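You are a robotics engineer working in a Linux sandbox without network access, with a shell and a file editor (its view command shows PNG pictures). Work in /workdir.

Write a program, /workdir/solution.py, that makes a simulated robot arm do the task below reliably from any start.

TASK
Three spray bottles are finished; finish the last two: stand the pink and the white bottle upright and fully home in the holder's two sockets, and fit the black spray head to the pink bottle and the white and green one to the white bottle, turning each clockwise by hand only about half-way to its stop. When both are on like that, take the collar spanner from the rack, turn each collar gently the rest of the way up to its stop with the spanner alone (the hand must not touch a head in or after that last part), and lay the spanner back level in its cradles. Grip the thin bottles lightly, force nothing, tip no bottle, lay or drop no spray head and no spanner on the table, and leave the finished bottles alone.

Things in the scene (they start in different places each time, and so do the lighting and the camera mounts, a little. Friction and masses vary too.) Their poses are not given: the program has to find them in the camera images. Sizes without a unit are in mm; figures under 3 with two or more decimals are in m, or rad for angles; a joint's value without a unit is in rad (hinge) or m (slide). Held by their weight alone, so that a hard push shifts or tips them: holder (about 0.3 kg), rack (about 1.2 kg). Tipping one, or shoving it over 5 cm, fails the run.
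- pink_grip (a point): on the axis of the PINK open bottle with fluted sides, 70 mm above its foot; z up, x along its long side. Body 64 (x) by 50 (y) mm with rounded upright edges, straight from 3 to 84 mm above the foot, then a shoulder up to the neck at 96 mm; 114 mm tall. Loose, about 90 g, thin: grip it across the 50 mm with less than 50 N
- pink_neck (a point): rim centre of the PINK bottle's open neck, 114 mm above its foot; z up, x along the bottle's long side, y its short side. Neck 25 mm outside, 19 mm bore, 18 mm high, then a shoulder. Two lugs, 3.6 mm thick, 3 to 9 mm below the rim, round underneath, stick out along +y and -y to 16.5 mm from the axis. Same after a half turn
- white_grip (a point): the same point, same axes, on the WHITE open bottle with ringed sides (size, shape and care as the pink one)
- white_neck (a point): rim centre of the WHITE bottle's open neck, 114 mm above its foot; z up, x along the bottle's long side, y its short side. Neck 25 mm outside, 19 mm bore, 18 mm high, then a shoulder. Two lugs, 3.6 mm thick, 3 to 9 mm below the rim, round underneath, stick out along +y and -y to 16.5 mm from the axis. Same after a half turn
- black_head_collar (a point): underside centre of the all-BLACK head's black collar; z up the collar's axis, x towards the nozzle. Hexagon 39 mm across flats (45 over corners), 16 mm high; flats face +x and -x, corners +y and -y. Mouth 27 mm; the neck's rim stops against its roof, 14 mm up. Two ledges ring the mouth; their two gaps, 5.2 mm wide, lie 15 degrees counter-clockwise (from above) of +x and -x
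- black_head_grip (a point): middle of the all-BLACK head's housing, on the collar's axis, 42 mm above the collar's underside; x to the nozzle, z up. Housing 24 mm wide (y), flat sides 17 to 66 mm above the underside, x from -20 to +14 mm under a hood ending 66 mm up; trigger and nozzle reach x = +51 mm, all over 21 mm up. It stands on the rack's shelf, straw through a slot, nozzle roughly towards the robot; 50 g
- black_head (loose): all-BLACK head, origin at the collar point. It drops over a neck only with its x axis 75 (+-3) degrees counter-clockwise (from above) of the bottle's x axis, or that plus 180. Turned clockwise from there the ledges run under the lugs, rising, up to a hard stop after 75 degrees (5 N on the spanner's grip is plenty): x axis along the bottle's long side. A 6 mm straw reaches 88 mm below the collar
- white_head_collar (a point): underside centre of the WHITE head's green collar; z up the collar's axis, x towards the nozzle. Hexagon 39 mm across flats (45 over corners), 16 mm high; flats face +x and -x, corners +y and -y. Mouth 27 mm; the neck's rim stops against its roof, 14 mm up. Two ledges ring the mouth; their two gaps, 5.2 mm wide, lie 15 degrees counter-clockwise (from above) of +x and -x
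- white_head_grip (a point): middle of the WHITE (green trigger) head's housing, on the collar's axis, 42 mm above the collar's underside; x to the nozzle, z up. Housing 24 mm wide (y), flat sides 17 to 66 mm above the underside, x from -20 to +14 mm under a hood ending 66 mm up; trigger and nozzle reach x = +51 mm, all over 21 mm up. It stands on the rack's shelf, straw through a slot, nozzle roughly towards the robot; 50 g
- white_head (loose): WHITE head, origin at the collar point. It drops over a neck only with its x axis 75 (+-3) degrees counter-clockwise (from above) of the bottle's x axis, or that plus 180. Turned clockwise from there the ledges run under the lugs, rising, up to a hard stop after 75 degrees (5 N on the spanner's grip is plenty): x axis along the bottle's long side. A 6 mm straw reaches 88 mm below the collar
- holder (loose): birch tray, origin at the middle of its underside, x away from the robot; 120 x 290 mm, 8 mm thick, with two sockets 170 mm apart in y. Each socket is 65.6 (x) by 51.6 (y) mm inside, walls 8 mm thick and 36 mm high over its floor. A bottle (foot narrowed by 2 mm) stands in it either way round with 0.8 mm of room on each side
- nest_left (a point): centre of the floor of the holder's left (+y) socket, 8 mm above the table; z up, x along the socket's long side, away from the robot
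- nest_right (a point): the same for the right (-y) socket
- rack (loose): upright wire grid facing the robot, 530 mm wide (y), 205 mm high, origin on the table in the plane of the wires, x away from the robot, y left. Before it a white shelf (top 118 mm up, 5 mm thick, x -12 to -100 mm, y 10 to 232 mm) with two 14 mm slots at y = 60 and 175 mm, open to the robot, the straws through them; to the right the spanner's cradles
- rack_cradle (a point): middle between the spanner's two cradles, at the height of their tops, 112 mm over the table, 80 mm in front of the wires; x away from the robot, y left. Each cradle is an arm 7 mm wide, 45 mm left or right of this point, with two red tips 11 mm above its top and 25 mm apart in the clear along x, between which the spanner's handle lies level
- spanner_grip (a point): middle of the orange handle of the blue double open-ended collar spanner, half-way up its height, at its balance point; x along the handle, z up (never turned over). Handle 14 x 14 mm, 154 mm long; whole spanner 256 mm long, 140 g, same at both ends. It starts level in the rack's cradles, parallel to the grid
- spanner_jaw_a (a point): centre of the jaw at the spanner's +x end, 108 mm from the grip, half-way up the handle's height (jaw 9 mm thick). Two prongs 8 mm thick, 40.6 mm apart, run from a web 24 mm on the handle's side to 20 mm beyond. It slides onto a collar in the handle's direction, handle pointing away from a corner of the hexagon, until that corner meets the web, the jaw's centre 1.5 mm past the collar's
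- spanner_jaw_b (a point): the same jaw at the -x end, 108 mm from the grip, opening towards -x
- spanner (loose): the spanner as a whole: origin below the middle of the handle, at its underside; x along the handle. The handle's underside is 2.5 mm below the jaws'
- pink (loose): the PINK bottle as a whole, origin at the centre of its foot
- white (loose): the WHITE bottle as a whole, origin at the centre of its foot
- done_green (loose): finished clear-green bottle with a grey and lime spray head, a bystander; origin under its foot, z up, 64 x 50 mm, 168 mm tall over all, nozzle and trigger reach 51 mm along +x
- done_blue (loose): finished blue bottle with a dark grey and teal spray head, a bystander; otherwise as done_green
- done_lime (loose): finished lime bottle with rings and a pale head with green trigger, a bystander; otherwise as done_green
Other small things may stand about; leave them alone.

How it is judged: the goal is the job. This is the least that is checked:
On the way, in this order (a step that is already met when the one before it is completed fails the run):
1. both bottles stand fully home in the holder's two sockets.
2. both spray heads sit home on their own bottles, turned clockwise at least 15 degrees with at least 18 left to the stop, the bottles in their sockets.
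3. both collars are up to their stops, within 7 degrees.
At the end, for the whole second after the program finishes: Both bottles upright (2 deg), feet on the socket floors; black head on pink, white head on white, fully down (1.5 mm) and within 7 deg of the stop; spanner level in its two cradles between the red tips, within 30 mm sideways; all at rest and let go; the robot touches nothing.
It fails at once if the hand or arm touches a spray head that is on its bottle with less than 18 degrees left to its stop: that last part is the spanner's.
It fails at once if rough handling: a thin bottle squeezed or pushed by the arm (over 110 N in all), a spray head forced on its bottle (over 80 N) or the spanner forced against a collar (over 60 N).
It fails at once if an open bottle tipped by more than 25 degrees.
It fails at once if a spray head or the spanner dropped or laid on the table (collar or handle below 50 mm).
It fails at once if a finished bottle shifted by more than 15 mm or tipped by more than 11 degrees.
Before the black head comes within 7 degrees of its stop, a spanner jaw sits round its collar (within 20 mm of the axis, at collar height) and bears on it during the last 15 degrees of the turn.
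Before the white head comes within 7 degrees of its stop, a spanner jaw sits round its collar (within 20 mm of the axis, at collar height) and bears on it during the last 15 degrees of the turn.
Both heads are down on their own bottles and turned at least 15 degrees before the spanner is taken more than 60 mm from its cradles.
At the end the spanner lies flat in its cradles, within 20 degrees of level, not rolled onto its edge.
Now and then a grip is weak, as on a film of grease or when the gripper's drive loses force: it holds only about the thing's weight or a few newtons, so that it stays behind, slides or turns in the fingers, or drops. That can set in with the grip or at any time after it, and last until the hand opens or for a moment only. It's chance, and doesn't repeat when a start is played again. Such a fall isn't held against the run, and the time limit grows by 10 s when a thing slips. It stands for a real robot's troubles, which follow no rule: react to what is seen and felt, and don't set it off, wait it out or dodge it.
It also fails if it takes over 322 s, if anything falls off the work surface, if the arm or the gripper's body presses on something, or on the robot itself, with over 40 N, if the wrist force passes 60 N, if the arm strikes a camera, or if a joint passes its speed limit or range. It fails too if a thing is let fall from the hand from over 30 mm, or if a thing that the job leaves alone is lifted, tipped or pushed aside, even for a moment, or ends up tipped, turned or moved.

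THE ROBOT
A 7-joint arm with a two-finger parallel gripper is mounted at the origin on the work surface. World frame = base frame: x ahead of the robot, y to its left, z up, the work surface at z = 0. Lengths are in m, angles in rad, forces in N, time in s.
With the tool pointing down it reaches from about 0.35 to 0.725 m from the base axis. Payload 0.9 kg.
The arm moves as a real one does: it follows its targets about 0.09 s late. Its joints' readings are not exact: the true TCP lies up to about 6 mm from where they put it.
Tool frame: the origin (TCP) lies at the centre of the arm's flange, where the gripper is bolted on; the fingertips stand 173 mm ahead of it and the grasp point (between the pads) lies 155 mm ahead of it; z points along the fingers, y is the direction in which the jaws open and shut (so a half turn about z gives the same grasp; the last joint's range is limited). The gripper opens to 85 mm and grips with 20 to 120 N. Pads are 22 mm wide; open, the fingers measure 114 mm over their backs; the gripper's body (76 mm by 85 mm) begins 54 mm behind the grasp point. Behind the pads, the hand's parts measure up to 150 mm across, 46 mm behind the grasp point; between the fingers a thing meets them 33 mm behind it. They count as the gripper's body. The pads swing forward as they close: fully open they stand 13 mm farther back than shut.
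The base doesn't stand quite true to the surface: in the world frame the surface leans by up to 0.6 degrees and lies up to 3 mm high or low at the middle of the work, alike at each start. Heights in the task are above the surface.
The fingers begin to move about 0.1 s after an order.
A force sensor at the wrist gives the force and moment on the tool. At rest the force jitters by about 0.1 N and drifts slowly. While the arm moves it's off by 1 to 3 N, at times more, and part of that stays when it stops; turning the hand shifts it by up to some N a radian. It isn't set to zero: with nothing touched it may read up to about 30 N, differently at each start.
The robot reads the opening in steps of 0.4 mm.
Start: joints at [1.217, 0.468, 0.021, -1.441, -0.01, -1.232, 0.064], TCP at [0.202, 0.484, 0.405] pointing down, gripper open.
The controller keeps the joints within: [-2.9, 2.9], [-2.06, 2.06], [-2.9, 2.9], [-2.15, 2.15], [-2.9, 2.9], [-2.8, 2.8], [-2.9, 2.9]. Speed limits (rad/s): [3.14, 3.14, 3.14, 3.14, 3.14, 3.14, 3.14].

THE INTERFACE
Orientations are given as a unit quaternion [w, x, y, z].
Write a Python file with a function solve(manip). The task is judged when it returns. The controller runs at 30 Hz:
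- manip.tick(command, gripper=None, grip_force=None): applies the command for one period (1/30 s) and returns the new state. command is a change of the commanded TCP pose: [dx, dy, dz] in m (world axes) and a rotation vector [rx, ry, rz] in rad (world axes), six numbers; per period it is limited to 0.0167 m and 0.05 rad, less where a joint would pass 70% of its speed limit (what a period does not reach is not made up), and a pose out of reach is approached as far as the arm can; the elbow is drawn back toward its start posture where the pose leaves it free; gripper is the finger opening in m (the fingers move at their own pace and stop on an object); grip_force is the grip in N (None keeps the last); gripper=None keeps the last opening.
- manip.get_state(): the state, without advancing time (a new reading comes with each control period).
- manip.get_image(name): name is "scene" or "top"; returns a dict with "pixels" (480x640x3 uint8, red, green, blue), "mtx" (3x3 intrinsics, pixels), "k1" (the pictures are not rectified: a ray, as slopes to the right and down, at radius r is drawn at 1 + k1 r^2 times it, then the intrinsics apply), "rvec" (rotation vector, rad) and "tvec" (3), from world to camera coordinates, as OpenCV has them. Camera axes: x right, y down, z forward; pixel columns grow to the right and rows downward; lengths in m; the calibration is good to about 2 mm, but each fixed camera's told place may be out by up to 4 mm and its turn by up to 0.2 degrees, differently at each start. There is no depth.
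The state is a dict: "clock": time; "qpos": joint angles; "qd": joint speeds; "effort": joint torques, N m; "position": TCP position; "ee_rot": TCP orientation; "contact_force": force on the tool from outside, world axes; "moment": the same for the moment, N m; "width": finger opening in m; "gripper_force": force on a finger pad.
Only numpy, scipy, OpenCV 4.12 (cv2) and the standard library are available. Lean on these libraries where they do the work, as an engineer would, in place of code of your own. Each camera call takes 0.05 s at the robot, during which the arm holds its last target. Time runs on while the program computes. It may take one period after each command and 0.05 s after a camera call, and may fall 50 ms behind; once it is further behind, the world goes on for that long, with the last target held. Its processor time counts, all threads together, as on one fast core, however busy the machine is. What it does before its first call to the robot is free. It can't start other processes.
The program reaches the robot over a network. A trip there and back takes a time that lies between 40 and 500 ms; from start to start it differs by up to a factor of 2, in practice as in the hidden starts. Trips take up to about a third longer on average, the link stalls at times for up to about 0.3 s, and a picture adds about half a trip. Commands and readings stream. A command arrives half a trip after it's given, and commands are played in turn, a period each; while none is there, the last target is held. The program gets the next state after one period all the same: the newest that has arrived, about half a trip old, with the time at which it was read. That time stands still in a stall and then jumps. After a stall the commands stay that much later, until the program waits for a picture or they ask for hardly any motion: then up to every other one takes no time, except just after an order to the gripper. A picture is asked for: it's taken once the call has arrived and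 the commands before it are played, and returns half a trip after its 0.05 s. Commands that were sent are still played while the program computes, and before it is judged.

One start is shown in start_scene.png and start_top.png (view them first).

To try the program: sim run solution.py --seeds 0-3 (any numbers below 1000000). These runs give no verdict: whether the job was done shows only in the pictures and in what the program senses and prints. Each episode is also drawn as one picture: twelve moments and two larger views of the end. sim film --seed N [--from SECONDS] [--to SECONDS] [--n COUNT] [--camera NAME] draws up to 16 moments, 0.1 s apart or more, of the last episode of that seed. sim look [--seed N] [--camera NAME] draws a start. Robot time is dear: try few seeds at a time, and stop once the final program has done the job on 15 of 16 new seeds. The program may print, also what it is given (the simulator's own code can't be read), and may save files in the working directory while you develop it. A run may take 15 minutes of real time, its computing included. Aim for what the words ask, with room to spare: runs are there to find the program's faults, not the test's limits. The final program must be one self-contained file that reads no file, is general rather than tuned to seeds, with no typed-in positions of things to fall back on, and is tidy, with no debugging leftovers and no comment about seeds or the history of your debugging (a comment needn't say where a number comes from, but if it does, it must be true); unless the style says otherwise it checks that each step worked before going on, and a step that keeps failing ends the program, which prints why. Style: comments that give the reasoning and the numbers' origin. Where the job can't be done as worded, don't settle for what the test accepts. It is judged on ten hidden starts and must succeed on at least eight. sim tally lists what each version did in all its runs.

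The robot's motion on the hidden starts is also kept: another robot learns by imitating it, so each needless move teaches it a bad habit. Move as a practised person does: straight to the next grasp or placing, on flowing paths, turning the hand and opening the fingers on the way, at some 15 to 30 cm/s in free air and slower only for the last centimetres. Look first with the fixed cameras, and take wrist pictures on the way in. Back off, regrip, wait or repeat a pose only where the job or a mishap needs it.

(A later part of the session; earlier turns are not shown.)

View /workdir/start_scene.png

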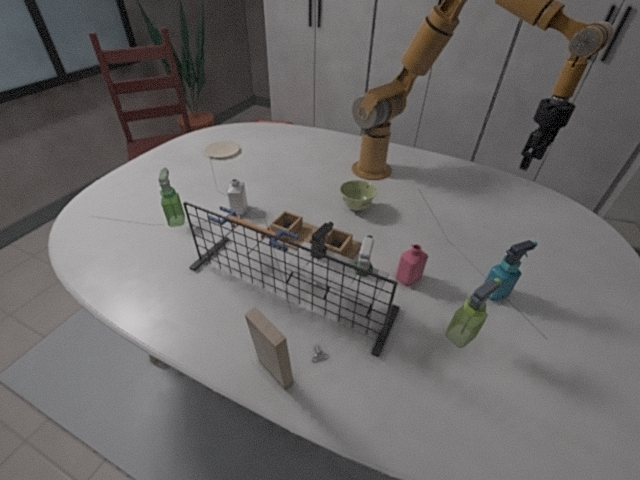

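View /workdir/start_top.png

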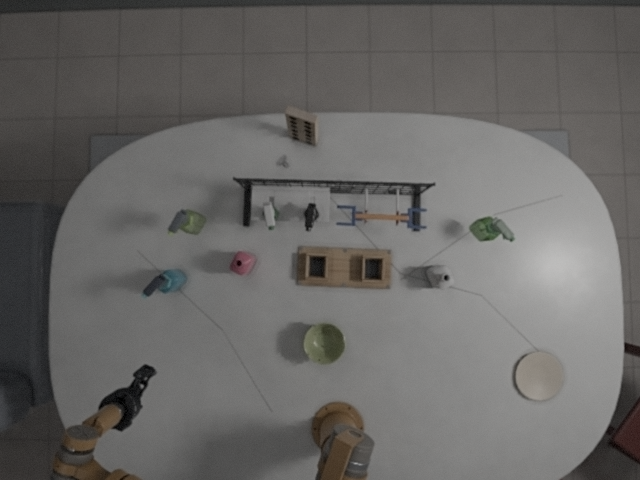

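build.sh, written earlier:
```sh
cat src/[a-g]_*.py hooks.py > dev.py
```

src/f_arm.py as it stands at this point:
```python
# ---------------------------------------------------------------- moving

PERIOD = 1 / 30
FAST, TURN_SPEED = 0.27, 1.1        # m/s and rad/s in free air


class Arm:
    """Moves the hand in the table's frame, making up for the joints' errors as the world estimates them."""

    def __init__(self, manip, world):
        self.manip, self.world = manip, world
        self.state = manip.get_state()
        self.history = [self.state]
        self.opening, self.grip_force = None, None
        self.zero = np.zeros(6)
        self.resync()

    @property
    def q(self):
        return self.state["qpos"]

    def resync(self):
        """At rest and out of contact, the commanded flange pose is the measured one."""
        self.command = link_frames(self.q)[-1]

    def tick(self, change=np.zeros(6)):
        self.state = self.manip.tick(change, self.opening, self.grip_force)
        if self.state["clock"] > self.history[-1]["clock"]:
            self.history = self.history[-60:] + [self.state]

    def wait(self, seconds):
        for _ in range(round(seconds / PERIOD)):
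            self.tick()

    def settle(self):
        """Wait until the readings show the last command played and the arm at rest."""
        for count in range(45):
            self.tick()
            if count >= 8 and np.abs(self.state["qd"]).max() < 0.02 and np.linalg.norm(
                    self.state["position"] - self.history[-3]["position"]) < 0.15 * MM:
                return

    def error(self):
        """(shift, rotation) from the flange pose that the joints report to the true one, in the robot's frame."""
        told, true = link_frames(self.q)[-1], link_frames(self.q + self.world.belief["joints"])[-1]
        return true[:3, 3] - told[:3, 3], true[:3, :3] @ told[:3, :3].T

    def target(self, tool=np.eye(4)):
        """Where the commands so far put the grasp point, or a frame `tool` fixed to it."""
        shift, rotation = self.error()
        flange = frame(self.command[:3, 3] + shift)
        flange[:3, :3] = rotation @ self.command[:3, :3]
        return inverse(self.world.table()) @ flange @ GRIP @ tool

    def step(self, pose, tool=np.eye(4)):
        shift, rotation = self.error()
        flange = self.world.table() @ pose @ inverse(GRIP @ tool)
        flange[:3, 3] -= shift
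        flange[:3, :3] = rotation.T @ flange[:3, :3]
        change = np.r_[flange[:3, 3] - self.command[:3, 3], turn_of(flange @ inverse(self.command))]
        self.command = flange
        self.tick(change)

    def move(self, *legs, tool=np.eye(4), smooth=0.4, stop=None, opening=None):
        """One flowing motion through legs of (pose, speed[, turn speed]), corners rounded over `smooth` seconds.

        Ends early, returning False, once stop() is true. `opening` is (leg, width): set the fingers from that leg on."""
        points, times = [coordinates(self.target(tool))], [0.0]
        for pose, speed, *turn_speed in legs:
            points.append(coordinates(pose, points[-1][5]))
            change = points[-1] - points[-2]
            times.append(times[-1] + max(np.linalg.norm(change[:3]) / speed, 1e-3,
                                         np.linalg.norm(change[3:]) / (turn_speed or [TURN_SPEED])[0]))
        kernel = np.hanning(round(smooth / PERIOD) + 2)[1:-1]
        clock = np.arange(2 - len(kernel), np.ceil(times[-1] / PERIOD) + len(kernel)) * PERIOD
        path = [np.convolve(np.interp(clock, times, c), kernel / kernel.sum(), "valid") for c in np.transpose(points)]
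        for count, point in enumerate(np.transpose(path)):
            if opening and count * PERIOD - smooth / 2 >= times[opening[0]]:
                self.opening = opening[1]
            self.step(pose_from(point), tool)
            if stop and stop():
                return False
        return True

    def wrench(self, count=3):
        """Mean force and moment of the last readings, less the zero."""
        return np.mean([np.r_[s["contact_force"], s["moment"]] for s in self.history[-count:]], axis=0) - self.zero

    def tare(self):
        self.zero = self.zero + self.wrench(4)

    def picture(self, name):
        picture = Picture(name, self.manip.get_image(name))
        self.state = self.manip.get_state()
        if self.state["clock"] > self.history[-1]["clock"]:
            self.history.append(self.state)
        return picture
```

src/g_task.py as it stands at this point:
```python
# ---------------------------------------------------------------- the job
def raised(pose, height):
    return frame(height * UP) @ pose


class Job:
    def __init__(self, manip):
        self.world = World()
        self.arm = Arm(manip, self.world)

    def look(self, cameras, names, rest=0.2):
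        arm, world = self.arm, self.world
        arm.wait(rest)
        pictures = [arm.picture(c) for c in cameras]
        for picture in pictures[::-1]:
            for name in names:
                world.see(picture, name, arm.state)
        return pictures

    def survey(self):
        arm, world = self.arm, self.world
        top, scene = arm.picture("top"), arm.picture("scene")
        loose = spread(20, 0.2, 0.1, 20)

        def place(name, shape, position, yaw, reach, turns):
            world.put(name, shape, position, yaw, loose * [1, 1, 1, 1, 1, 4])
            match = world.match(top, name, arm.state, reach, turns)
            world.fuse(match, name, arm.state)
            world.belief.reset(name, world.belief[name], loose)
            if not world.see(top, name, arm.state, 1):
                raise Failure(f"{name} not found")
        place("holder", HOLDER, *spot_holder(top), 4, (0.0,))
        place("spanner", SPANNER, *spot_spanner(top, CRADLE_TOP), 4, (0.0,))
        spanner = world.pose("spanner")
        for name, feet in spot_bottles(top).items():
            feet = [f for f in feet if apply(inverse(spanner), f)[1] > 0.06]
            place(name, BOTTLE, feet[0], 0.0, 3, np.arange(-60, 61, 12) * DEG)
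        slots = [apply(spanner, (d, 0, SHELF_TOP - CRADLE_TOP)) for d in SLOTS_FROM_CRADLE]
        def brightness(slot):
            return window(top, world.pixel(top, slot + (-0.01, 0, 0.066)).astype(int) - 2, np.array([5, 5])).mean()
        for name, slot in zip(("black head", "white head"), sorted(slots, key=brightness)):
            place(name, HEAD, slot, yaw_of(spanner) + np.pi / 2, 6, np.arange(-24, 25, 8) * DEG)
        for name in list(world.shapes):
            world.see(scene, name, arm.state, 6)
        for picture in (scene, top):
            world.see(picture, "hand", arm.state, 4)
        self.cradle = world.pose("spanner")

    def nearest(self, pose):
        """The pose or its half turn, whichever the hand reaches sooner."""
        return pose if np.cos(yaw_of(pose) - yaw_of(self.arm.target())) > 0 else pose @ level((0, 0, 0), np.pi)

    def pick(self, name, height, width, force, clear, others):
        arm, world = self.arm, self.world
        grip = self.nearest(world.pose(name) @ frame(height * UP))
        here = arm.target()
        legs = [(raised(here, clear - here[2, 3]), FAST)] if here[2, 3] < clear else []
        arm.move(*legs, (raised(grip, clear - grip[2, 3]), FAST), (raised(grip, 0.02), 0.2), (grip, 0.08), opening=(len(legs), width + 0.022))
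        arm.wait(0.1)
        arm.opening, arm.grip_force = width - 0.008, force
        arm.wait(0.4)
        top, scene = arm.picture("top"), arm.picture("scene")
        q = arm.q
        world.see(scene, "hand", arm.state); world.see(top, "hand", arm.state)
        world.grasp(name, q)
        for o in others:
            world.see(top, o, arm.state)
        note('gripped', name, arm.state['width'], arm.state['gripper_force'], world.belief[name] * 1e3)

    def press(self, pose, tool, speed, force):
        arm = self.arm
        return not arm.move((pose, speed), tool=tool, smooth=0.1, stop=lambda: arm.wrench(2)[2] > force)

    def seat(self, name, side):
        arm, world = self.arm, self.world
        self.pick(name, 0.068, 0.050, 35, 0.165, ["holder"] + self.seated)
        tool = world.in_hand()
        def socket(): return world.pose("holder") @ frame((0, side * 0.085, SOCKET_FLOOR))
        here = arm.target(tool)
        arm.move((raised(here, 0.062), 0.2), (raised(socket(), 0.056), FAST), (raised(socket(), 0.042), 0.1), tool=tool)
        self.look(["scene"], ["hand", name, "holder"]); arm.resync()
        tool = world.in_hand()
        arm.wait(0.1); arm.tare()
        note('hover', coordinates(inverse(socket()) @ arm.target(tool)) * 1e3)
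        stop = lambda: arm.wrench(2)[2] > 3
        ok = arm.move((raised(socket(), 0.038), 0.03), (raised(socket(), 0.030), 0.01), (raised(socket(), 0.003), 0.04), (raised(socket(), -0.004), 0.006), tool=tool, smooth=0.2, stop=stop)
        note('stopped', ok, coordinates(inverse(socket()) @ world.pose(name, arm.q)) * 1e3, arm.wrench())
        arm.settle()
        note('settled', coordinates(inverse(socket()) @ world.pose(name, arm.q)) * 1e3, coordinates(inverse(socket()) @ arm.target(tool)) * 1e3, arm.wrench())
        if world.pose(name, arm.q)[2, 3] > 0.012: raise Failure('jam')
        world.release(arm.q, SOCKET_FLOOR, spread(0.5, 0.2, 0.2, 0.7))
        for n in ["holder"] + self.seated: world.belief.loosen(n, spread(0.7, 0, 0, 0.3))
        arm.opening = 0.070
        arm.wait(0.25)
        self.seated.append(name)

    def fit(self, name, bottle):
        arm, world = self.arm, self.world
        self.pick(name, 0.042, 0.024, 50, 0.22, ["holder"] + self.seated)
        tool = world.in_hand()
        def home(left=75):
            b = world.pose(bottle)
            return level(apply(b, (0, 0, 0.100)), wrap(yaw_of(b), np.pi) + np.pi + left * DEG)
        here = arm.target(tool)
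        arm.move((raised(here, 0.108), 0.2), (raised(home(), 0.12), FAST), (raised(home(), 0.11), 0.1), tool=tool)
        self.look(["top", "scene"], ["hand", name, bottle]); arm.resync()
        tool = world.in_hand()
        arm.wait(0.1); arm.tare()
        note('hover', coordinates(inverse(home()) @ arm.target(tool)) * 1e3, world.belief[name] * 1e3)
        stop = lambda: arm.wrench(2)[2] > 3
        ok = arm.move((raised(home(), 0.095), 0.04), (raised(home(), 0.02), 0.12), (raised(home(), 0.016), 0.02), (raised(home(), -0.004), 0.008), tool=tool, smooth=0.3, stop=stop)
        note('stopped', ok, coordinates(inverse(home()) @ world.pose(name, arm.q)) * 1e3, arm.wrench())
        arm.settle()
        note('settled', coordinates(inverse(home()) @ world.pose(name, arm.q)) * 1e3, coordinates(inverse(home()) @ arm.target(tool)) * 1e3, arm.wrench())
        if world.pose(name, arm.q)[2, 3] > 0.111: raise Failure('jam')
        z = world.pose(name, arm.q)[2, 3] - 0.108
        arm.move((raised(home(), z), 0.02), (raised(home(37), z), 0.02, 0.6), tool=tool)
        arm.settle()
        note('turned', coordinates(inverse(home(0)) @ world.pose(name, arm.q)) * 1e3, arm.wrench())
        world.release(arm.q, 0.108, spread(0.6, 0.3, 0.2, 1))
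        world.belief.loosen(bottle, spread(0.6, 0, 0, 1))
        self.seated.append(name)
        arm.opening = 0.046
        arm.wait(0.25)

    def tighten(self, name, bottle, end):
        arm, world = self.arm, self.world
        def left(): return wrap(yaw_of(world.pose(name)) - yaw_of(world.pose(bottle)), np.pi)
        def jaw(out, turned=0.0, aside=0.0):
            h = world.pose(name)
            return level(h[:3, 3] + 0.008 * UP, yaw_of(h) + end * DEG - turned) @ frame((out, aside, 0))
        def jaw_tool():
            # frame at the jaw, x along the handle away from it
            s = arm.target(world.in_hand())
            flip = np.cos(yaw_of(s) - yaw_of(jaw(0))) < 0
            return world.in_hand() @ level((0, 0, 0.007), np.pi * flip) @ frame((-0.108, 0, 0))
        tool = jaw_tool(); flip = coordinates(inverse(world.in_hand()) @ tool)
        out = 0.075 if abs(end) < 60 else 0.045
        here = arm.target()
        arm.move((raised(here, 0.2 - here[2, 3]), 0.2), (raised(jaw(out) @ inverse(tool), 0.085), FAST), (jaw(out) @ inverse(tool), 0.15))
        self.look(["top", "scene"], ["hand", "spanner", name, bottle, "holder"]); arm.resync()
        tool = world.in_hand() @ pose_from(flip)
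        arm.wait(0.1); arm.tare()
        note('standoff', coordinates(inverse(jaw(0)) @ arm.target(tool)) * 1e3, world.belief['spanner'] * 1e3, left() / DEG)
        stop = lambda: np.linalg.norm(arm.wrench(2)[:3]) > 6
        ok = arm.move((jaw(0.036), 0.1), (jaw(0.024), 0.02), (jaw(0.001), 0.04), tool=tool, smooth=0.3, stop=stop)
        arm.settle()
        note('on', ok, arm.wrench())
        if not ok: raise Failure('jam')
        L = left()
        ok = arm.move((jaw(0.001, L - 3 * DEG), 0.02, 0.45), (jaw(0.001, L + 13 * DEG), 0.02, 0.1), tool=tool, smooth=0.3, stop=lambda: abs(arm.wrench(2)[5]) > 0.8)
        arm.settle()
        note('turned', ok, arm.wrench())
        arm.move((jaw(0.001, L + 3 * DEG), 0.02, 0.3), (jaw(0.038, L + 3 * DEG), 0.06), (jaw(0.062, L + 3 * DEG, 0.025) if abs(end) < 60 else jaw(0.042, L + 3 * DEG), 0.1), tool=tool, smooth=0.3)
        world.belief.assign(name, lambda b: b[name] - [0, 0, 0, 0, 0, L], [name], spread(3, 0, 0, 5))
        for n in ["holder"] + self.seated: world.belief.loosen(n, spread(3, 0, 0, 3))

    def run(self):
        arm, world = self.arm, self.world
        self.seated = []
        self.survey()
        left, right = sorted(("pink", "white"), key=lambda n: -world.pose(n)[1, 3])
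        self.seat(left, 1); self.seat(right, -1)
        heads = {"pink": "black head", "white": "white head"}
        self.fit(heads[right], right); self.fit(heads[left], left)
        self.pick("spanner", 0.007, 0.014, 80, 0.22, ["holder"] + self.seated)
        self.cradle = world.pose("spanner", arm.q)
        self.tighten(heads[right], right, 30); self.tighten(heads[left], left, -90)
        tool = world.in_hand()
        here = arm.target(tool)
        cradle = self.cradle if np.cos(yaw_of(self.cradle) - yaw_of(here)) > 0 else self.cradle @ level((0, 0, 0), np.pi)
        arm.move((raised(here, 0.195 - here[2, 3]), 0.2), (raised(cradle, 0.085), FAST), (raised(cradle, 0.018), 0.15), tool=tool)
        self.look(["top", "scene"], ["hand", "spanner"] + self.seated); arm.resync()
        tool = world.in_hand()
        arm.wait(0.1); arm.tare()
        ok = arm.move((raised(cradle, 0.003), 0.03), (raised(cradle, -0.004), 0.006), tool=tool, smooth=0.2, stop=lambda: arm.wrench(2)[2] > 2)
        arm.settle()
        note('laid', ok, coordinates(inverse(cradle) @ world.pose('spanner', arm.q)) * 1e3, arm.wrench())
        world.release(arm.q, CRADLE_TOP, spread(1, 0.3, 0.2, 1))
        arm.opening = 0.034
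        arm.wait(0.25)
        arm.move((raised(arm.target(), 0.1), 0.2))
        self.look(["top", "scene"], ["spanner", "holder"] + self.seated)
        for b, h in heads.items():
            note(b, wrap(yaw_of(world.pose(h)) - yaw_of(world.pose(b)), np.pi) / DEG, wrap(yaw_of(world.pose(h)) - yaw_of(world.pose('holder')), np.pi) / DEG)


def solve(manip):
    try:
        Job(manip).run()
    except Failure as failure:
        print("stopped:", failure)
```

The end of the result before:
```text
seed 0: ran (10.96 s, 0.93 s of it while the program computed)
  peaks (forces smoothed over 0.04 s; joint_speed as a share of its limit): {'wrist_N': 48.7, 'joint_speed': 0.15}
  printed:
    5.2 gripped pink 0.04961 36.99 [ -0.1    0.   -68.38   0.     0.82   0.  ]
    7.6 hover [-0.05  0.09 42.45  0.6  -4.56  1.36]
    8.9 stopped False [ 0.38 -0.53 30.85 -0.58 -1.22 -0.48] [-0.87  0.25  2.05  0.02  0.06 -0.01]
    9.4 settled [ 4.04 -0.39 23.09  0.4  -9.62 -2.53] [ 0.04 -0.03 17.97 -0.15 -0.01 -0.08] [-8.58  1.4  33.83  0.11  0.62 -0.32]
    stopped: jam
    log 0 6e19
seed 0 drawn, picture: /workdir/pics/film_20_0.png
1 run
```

```bash
cd /workdir; python3 show.py t 0; python3 show.py f 0 7.5; python3 - <<'E'
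import pickle,numpy as np
np.set_printoptions(precision=2,suppress=True,linewidth=200)
L=pickle.load(open('data/r0.pkl','rb'));z=0
for c,g,s in L['states']:
    z+=c[2]
    if s['clock']>8.3:print('%.3f'%s['clock'],'%.2f'%(z*1e3+405),s['position']*1e3,s['contact_force'],s['moment'])
E
```

```text
0.6 top   holder     1 q0.66 d0.1 [ 0.31 -0.49 -0.23] [0.02 0.03 0.03]
0.6 top   holder     1 q0.67 d0.0 [-0.01  0.03 -0.05] [0.02 0.03 0.03]
0.6 top   spanner    1 q0.59 d0.0 [0.28 0.07 1.12] [0.04 0.02 0.03]
0.6 top   spanner    1 q0.61 d0.0 [-0.06  0.04  0.03] [0.04 0.02 0.03]
0.6 top   pink       1 q0.37 d0.2 [-0.24 -0.66  9.98] [0.05 0.05 0.33]
0.6 top   pink       1 q0.39 d0.0 [ 0.01 -0.01  0.32] [0.05 0.05 0.35]
0.6 top   white      1 q0.44 d0.4 [-0.75  0.08 33.67] [0.03 0.03 0.29]
0.6 top   white      1 q0.43 d0.1 [ 0.07 -0.01 -1.63] [0.03 0.03 0.29]
0.6 top   black head 1 q0.61 d0.2 [ -1.06   0.97 -14.88] [0.04 0.05 0.2 ]
0.6 top   black head 1 q0.61 d0.0 [0.06 0.18 0.01] [0.04 0.04 0.18]
0.6 top   white head 1 q0.74 d0.2 [-0.73  1.23 -9.5 ] [0.03 0.04 0.16]
0.6 top   white head 1 q0.75 d0.0 [ 0.15 -0.03 -0.16] [0.03 0.04 0.17]
0.6 scene holder     1 q0.53 d2.6 [ 0.81 -2.62  0.38] [0.02 0.02 0.05]
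0.6 scene spanner    1 q0.46 d2.1 [-0.2   0.59 -0.55] [0.05 0.03 0.06]
0.6 scene pink       1 q0.52 d1.6 [-0.52 -0.5   1.  ] [0.04 0.04 0.33]
0.6 scene white      1 q0.55 d0.6 [-0.18  0.01 -0.3 ] [0.04 0.03 0.37]
0.6 scene black head 1 q0.56 d1.5 [-0.28 -0.35  0.66] [0.03 0.04 0.17]
0.6 scene white head 1 q0.47 d0.9 [-0.25 -0.04  0.33] [0.04 0.04 0.21]
0.6 scene hand       1 q0.61 d0.8 [0.61 0.29] [0.02 0.03]
0.6 top   hand       1 q0.71 d1.1 [ 0.15 -0.85] [0.02 0.02]
5.1 scene hand       1 q0.72 d0.3 [-0.1  -0.03] [0.01 0.01]
5.1 top   hand       1 q0.71 d0.6 [-0.13  0.14] [0.04 0.03]
5.1 top   holder     1 q0.67 d0.8 [ 0.09 -0.13 -0.04] [0.02 0.03 0.03]
7.4 scene hand       1 q0.58 d0.6 [ 0.05 -0.12] [0.01 0.02]
7.4 scene pink       1 q0.43 d2.3 [-0.12 -0.74  0.21] [0.05 0.07 0.3 ]
7.4 scene holder     1 q0.38 d1.3 [ 0.15 -0.06 -0.41] [0.04 0.04 0.09]
8.325 264.25 [501.43  70.44 268.07] [  6.15   4.23 -12.78] [ 0.07 -0.18 -0.03]
8.358 263.92 [501.44  70.47 267.62] [  6.06   4.29 -12.93] [ 0.08 -0.17 -0.04]
8.400 263.58 [501.45  70.45 267.07] [  6.13   4.61 -12.81] [ 0.08 -0.18 -0.03]
8.433 263.25 [501.44  70.47 266.62] [  5.9    4.56 -12.92] [ 0.07 -0.18 -0.04]
8.467 262.92 [501.45  70.48 266.26] [  5.91   4.75 -12.91] [ 0.07 -0.17 -0.04]
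8.500 262.58 [501.46  70.47 265.9 ] [  6.35   4.94 -12.96] [ 0.07 -0.18 -0.04]
8.525 262.22 [501.47  70.49 265.63] [  6.03   5.   -13.07] [ 0.07 -0.17 -0.03]
8.558 261.73 [501.46  70.5  265.24] [  6.31   4.81 -12.87] [ 0.08 -0.17 -0.04]
8.592 261.02 [501.44  70.5  264.86] [  6.2    4.82 -13.16] [ 0.08 -0.18 -0.04]
8.600 260.04 [501.47  70.48 264.78] [  6.24   4.69 -13.04] [ 0.08 -0.18 -0.04]
8.608 258.84 [501.45  70.45 264.66] [  6.13   4.54 -13.17] [ 0.08 -0.17 -0.04]
8.642 257.53 [501.46  70.47 264.32] [  6.02   4.45 -13.05] [ 0.08 -0.17 -0.03]
8.675 256.20 [501.45  70.45 263.96] [  6.15   4.64 -13.2 ] [ 0.07 -0.17 -0.03]
8.717 254.86 [501.45  70.44 263.52] [  6.24   4.71 -12.71] [ 0.08 -0.17 -0.04]
8.800 253.53 [501.45  70.47 262.64] [  6.35   4.82 -13.02] [ 0.08 -0.18 -0.05]
8.833 252.19 [501.46  70.44 262.3 ] [  6.08   4.83 -13.12] [ 0.07 -0.18 -0.04]
8.850 250.86 [501.43  70.45 262.1 ] [  6.05   4.94 -13.16] [ 0.07 -0.17 -0.05]
8.883 249.53 [501.46  70.4  261.72] [ 4.26  5.12 -6.78] [ 0.13  0.04 -0.04]
8.925 249.53 [501.59  70.44 261.57] [2.04 5.49 1.52] [ 0.17  0.34 -0.04]
8.958 249.53 [501.79  70.42 261.48] [0.68 5.51 7.15] [ 0.21  0.53 -0.05]
8.992 249.53 [501.97  70.37 261.35] [-2.37  5.8  17.18] [ 0.24  0.95 -0.01]
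9.025 249.53 [502.11  70.39 261.26] [-5.17  6.27 25.59] [ 0.26  1.38 -0.12]
9.058 249.53 [502.37  70.3  261.12] [-7.2   6.37 32.22] [ 0.22  1.54 -0.3 ]
9.083 249.53 [502.65  70.22 260.98] [-7.53  6.18 35.75] [ 0.14  1.44 -0.44]
9.117 249.53 [503.25  70.05 260.7 ] [-6.13  5.64 36.86] [-0.03  1.   -0.63]
9.167 249.53 [504.14  69.86 259.49] [-0.86  5.77 25.11] [-0.03  0.44 -0.44]
9.200 249.53 [504.16  69.86 257.84] [-0.12  5.37 18.82] [-0.02  0.27 -0.41]
9.233 249.53 [503.93  69.94 256.23] [-0.3   5.35 16.2 ] [ 0.1   0.22 -0.36]
9.267 249.53 [503.58  69.99 254.98] [ 0.66  5.9  15.01] [ 0.07  0.18 -0.38]
9.300 249.53 [503.32  70.05 254.23] [-1.3   5.79 17.42] [ 0.14  0.22 -0.34]
9.333 249.53 [503.16  70.12 253.93] [-1.59  5.93 18.83] [ 0.15  0.29 -0.35]
9.367 249.53 [503.19  70.16 253.91] [-2.23  6.13 21.2 ] [ 0.2   0.48 -0.35]
9.383 249.53 [503.2   70.12 253.93] [-2.94  6.3  22.26] [ 0.18  0.59 -0.36]
```

```bash
cd /workdir; python3 show.py m 0 5 >/dev/null
```

View /workdir/pics/p.png

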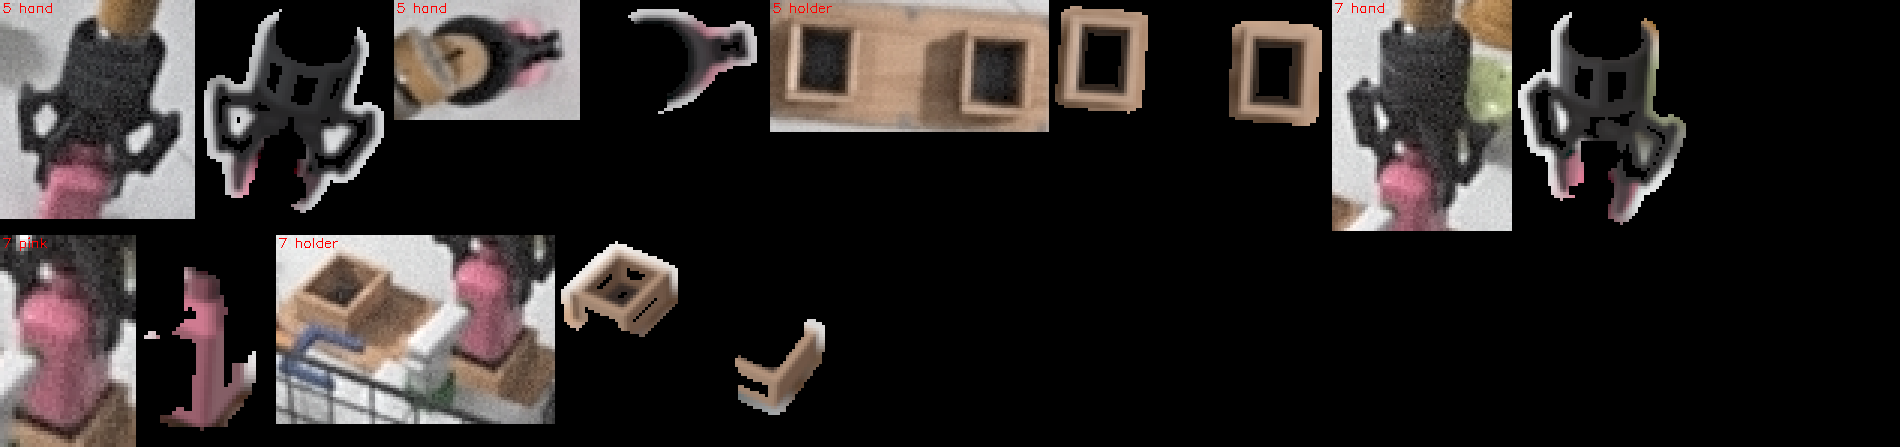

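```bash
cd /workdir; python3 - <<'E'
s=open('src/f_arm.py').read()
s=s.replace('''    def wrench(self''','''    def slide(self, goal, tool, tight, speed, force, axis=2):
        """Bring `tool` to `goal` along the goal's axis and a little beyond, until something resists with `force`.

        A reading answers a command a third of a second later and contact builds 10 N per mm, so within each
        `tight` (from, to) stretch, where contact may come, the command leads the last reading by LEAD at most.
        Returns whether it met resistance."""
        def offset(pose):
            return coordinates(inverse(goal) @ pose)
        start = offset(self.target(tool))
        distance, pace, end = start[axis], 0.0, tight[-1][1]
        for count in range(900):
            reached = offset(self.world.hand(self.q) @ tool)[axis]
            if self.wrench(2)[:3] @ goal[:3, axis] > force:
                return True
            if reached < end:
                break
            begin = next(high for high, low in tight if reached >= low)
            pace = min(pace + ACCELERATION * PERIOD, speed, CREEP + np.sqrt(ACCELERATION * max(distance - begin, 0)))
            ahead = max(distance - pace * PERIOD, min(distance, min(reached, begin) - LEAD))
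            pace, distance = (distance - ahead) / PERIOD, ahead
            point = start * (1 + np.cos(np.pi * min(count / 7, 1))) / 2        # lines up as it sets off
            point[axis] = distance
            self.step(goal @ pose_from(point), tool)
        return False

    def wrench(self''')
s=s.replace("rad/s in free air\n","rad/s in free air\nCREEP, LEAD, ACCELERATION = 0.005, 0.0017, 0.3\n")
open('src/f_arm.py','w').write(s)
s=open('src/g_task.py').read()
a=s.index("    def press(");b=s.index("    def seat(")
s=s[:a]+'''    def insert(self, goal, tight, speed):
        arm, world = self.arm, self.world
        tool = world.in_hand()
        for attempt in range(7):
            met = arm.slide(goal, tool, tight, speed, 2.5)
            first = coordinates(inverse(goal) @ world.pose(world.held, arm.q))
            arm.wait(0.35)
            w = arm.wrench(6)
            at = coordinates(inverse(goal) @ world.pose(world.held, arm.q))
            lever = world.pose("hand", arm.q)[:3, 3] - world.pose(world.held, arm.q)[:3, 3]
            m = w[3:] + np.cross(lever, w[:3])
            side = np.array([-m[1], m[0], 0]) / max(w[2], 1)
            note('slide', met, first * 1e3, at * 1e3, coordinates(inverse(goal) @ arm.target(tool))[2] * 1e3, w, 'side', side * 1e3)
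            if first[2] < 0.004:
                return goal, first[2]
            goal = frame(-0.0012 * side / np.linalg.norm(side)) @ goal
            up = arm.target(tool); up[2, 3] = goal[2, 3] + first[2] + 0.001
            arm.move((up, 0.02), (raised(goal, first[2] + 0.001), 0.01), tool=tool, smooth=0.15)
            arm.wait(0.35); arm.tare()
        raise Failure('jam')

'''+s[b:]
a=s.index("        stop = lambda: arm.wrench(2)[2] > 3");b=s.index("        world.release(arm.q, SOCKET")
s=s[:a]+"        self.insert(socket(), [(0.038, 0.030), (0.002, -0.005)], 0.04)\n"+s[b:]
a=s.index("        stop = lambda: arm.wrench(2)[2] > 3");b=s.index("        arm.settle()\n        note('turned', coordinates")
s=s[:a]+"""        goal, z = self.insert(home(), [(0.104, 0.10), (0.016, 0.009), (0.002, -0.005)], 0.1)
        arm.move((raised(goal, z), 0.02), (raised(goal, z) @ level((0, 0, 0), -38 * DEG), 0.02, 0.6), tool=tool)
"""+s[b:]
s=s.replace("                world.see(picture, name, arm.state)\n        return","                world.fuse(world.match(picture, name, arm.state), name, arm.state, 4.5 if name != world.held else 0)\n        return")
open('src/g_task.py','w').write(s)
E
sh build.sh; sim run dev.py --seeds 0-1
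```

```text
seed 0: ran (111.21 s, 3.19 s of it while the program computed)
  peaks (forces smoothed over 0.04 s; joint_speed as a share of its limit): {'wrist_N': 31.71, 'joint_speed': 0.52}
  printed:
    5.2 gripped pink 0.04961 36.99 [ -0.15   0.   -68.42   0.     0.89   0.  ]
    7.6 hover [ 0.23  0.46 42.11 -0.24 -0.61  1.37]
    10.9 slide True [ 0.48 -0.34 30.52 -0.34 -1.64 -0.11] [ 0.59 -0.37 30.34 -0.77 -1.16 -0.15] 28.87 [-4.51  0.85 14.54  0.04  0.75 -0.05] side [ 17.11 -10.04   0.  ]
    15.5 slide True [ 0.47 -0.37 -1.3  -0.4  -1.46 -0.22] [ 0.53 -0.39 -1.32 -0.43 -1.55 -0.1 ] -2.964 [-3.08  0.17  8.89  0.11  0.8   0.01] side [-13.36   8.24   0.  ]
    20.1 gripped white 0.04961 37.73 [ -0.34   0.   -68.57   0.     0.75   0.  ]
    22.7 hover [ 0.41 -0.61 42.61 -0.38 -1.32 -1.17]
    24.3 slide True [ 0.04  0.12 34.32 -0.18  0.29  0.68] [ 0.24  0.12 34.1  -0.43  0.44  0.67] 32.7 [-2.07  1.7  10.1   0.13  0.55 -0.06] side [ -7.9  -24.19   0.  ]
    26.3 slide True [ 0.43 -1.28 33.99 -2.87  1.85  2.36] [ 0.52 -1.28 33.94 -3.04  1.49  2.45] 32.37 [-3.06  0.01 12.54 -0.21  0.61  0.01] side [  6.27 -15.98   0.  ]
    28.2 slide True [ 0.9  -2.28 33.92 -4.26  0.45  1.49] [ 0.94 -2.3  33.89 -4.35  0.37  1.58] 32.23 [-0.41 -0.6   5.69 -0.32  0.11 -0.07] side [ -2.44 -31.48   0.  ]
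    29.9 slide True [ 0.8  -3.41 33.97 -5.5  -0.    0.7 ] [ 0.89 -3.4  33.91 -5.69 -0.35  0.88] 32.28 [-1.46 -0.68  7.31 -0.31  0.27 -0.04] side [  7.29 -20.06   0.  ]
    33.8 slide True [0.01 0.64 2.6  0.11 0.66 1.  ] [ 0.25  0.59  2.61  0.09 -0.11  1.53] 0.3302 [-2.66  5.28 12.73  1.99  0.45 -0.03] side [11.25 63.28  0.  ]
    37.9 gripped white head 0.0235 50.12 [   -0.41     0.     -42.19     0.      -0.71 -3141.59]
    41.5 hover [  0.09  -0.06 109.66   0.09  -1.03  -2.32] [   -0.49     0.     -42.04     0.      -0.77 -3141.59]
    48.1 slide True [-0.01  0.43 -0.04  0.95  0.15 -0.14] [ 0.    0.6  -0.06  1.84  0.21 -0.16] -1.706 [-2.07  1.03  9.92  0.26  0.38  0.  ] side [2.45 5.97 0.  ]
    51.0 turned [ -0.66   0.43  -0.03   1.44  -0.89 645.26] [-2.54 -0.62 16.85 -0.01  0.86  0.02]
    55.1 gripped black head 0.0235 48.86 [   -0.01     0.     -41.76     0.       0.51 -3141.59]
    58.7 hover [  0.69   0.42 109.87   0.1   -0.39   7.69] [   -0.13     0.     -41.83     0.       0.41 -3141.59]
    66.9 slide False [-0.04  0.35 -5.04  0.7   0.33 -0.32] [-0.04  0.37 -6.35  0.69  0.3  -0.31] -6.56 [ 0.05  0.01  1.6   0.01  0.05 -0.  ] side [-36.63   7.29   0.  ]
    70.0 turned [ -0.21   0.11  -4.79   0.54  -0.01 645.61] [ 1.83 -0.77 -0.09 -0.04  0.02  0.  ]
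    73.9 gripped spanner 0.01268 78.21 [ 0.05  0.   -7.26  0.    0.39  0.  ]
    77.9 standoff [75.05  0.97  0.31  0.6  -0.02  0.77] [ 0.04  0.   -7.22  0.    0.43  0.  ] 34.79
    80.5 on True [-0.03 -0.29 -0.05  0.    0.   -0.  ]
    85.2 turned True [ 0.91 -1.73  0.33 -0.09  0.15  0.21]
    91.4 standoff [46.75  5.36 -0.53  1.25  0.85 42.  ] [ 0.01  0.   -7.19  0.    0.44  0.  ] 35.7
    94.1 on True [-0.24 -0.09  0.01  0.    0.    0.01]
    99.9 turned True [-1.23 -0.67  0.36  0.06 -0.15  0.28]
    107.3 laid False [ 0.63  0.64 -0.01  2.54 -0.32 -1.15] [-1.73  0.85  9.31  0.38  0.33 -0.01]
    109.7 pink 2.592 -2.757
    109.7 white 0.3581 -3.437
    log 2 6e19
seed 1: ran (101.89 s, 3.52 s of it while the program computed)
  peaks (forces smoothed over 0.04 s; joint_speed as a share of its limit): {'wrist_N': 20.75, 'joint_speed': 0.51}
  printed:
    5.4 gripped pink 0.04961 37.2 [ -0.6    0.   -67.69   0.    -0.16   0.  ]
    7.8 hover [ 0.78  0.32 42.3  -0.32 -1.29 -2.99]
    12.5 slide True [ 0.25 -0.22 -0.09 -0.39 -0.8   0.41] [ 0.68 -0.19 -0.14 -0.37 -1.52  0.47] -1.739 [-2.57  0.03 12.16  0.18  0.67  0.02] side [-8.27 14.67  0.  ]
    17.2 gripped white 0.04961 38.77 [ -0.25   0.   -67.73   0.    -0.19   0.  ]
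    19.8 hover [-0.13 -0.62 42.25 -1.06  0.11 -0.22]
    22.2 slide True [ 0.27  0.35 31.68  0.78 -0.38 -0.29] [ 0.74  0.28 31.34  0.5  -2.12 -0.78] 30.02 [-2.38  1.6  11.18  0.23  0.26 -0.05] side [ 24.13 -10.95   0.  ]
    26.1 slide True [ 0.48  0.29 -0.11  0.51 -1.02 -0.25] [ 0.52  0.31 -0.14  0.44 -1.35 -0.18] -1.803 [-4.25  2.07  9.31  0.35  1.31  0.04] side [-38.86 -12.04   0.  ]
    30.0 gripped white head 0.0235 50.53 [  -0.57    0.    -42.      0.     -0.77 3141.59]
    33.7 hover [  0.    -0.18 109.95  -1.03   0.07  -1.21] [  -0.62    0.    -41.97    0.     -0.66 3141.59]
    40.1 slide True [ 0.21  0.13  0.2   0.57 -0.21 -0.18] [ 0.4   0.26  0.08  1.36 -0.37 -0.34] -1.478 [-2.23  0.32 11.51  0.1   0.4  -0.  ] side [3.1  3.73 0.  ]
    43.2 turned [ -0.63   0.41   0.17   1.06  -0.99 645.23] [-5.08 -1.1  15.93 -0.04  0.8  -0.04]
    47.3 gripped black head 0.0235 49.53 [    0.07     0.     -41.68     0.       0.9  -3141.59]
    50.8 hover [  0.04  -0.09 109.75  -0.15  -0.37  13.76] [    0.04     0.     -41.68     0.       0.82 -3141.59]
    57.8 slide True [-0.07  0.32 -0.67  0.67  0.3  -0.19] [-0.12  0.64 -0.73  1.86  0.68 -0.18] -2.303 [-1.75  0.39  8.71  0.08  0.36 -0.  ] side [-1.99  0.81  0.  ]
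    60.8 turned [ -1.18   0.15  -0.72   1.94  -0.25 645.19] [-2.29 -1.82 12.93 -0.16  0.23 -0.05]
    65.2 gripped spanner 0.01231 78.77 [-0.    0.   -7.54  0.   -0.59  0.  ]
    68.8 standoff [74.9   0.95  0.42  0.86  0.45  4.69] [-0.02  0.   -7.52  0.   -0.58  0.  ] 36.89
    71.0 on True [-0.15 -0.12 -0.27  0.   -0.    0.01]
    75.8 turned True [-2.55 -0.26 -0.14  0.09  0.18  0.18]
    81.9 standoff [50.09  8.16 -0.61  0.02  0.68 51.38] [-0.01  0.   -7.45  0.   -0.86  0.  ] 37.67
    84.1 on True [-0.05  0.31 -0.15  0.   -0.    0.01]
    90.0 turned True [ 1.61  2.27 -0.1   0.02 -0.25  0.32]
    97.8 laid False [-0.24  0.95 -0.01  3.06 -0.06  0.46] [-1.83  0.68  9.33  0.38  0.31  0.01]
    100.3 pink 5.339 4.117
    100.3 white -0.5606 1.786
    log 1 999b
seed 0 drawn, picture: /workdir/pics/film_22_0.png
seed 1 drawn, picture: /workdir/pics/film_22_1.png
2 run
```

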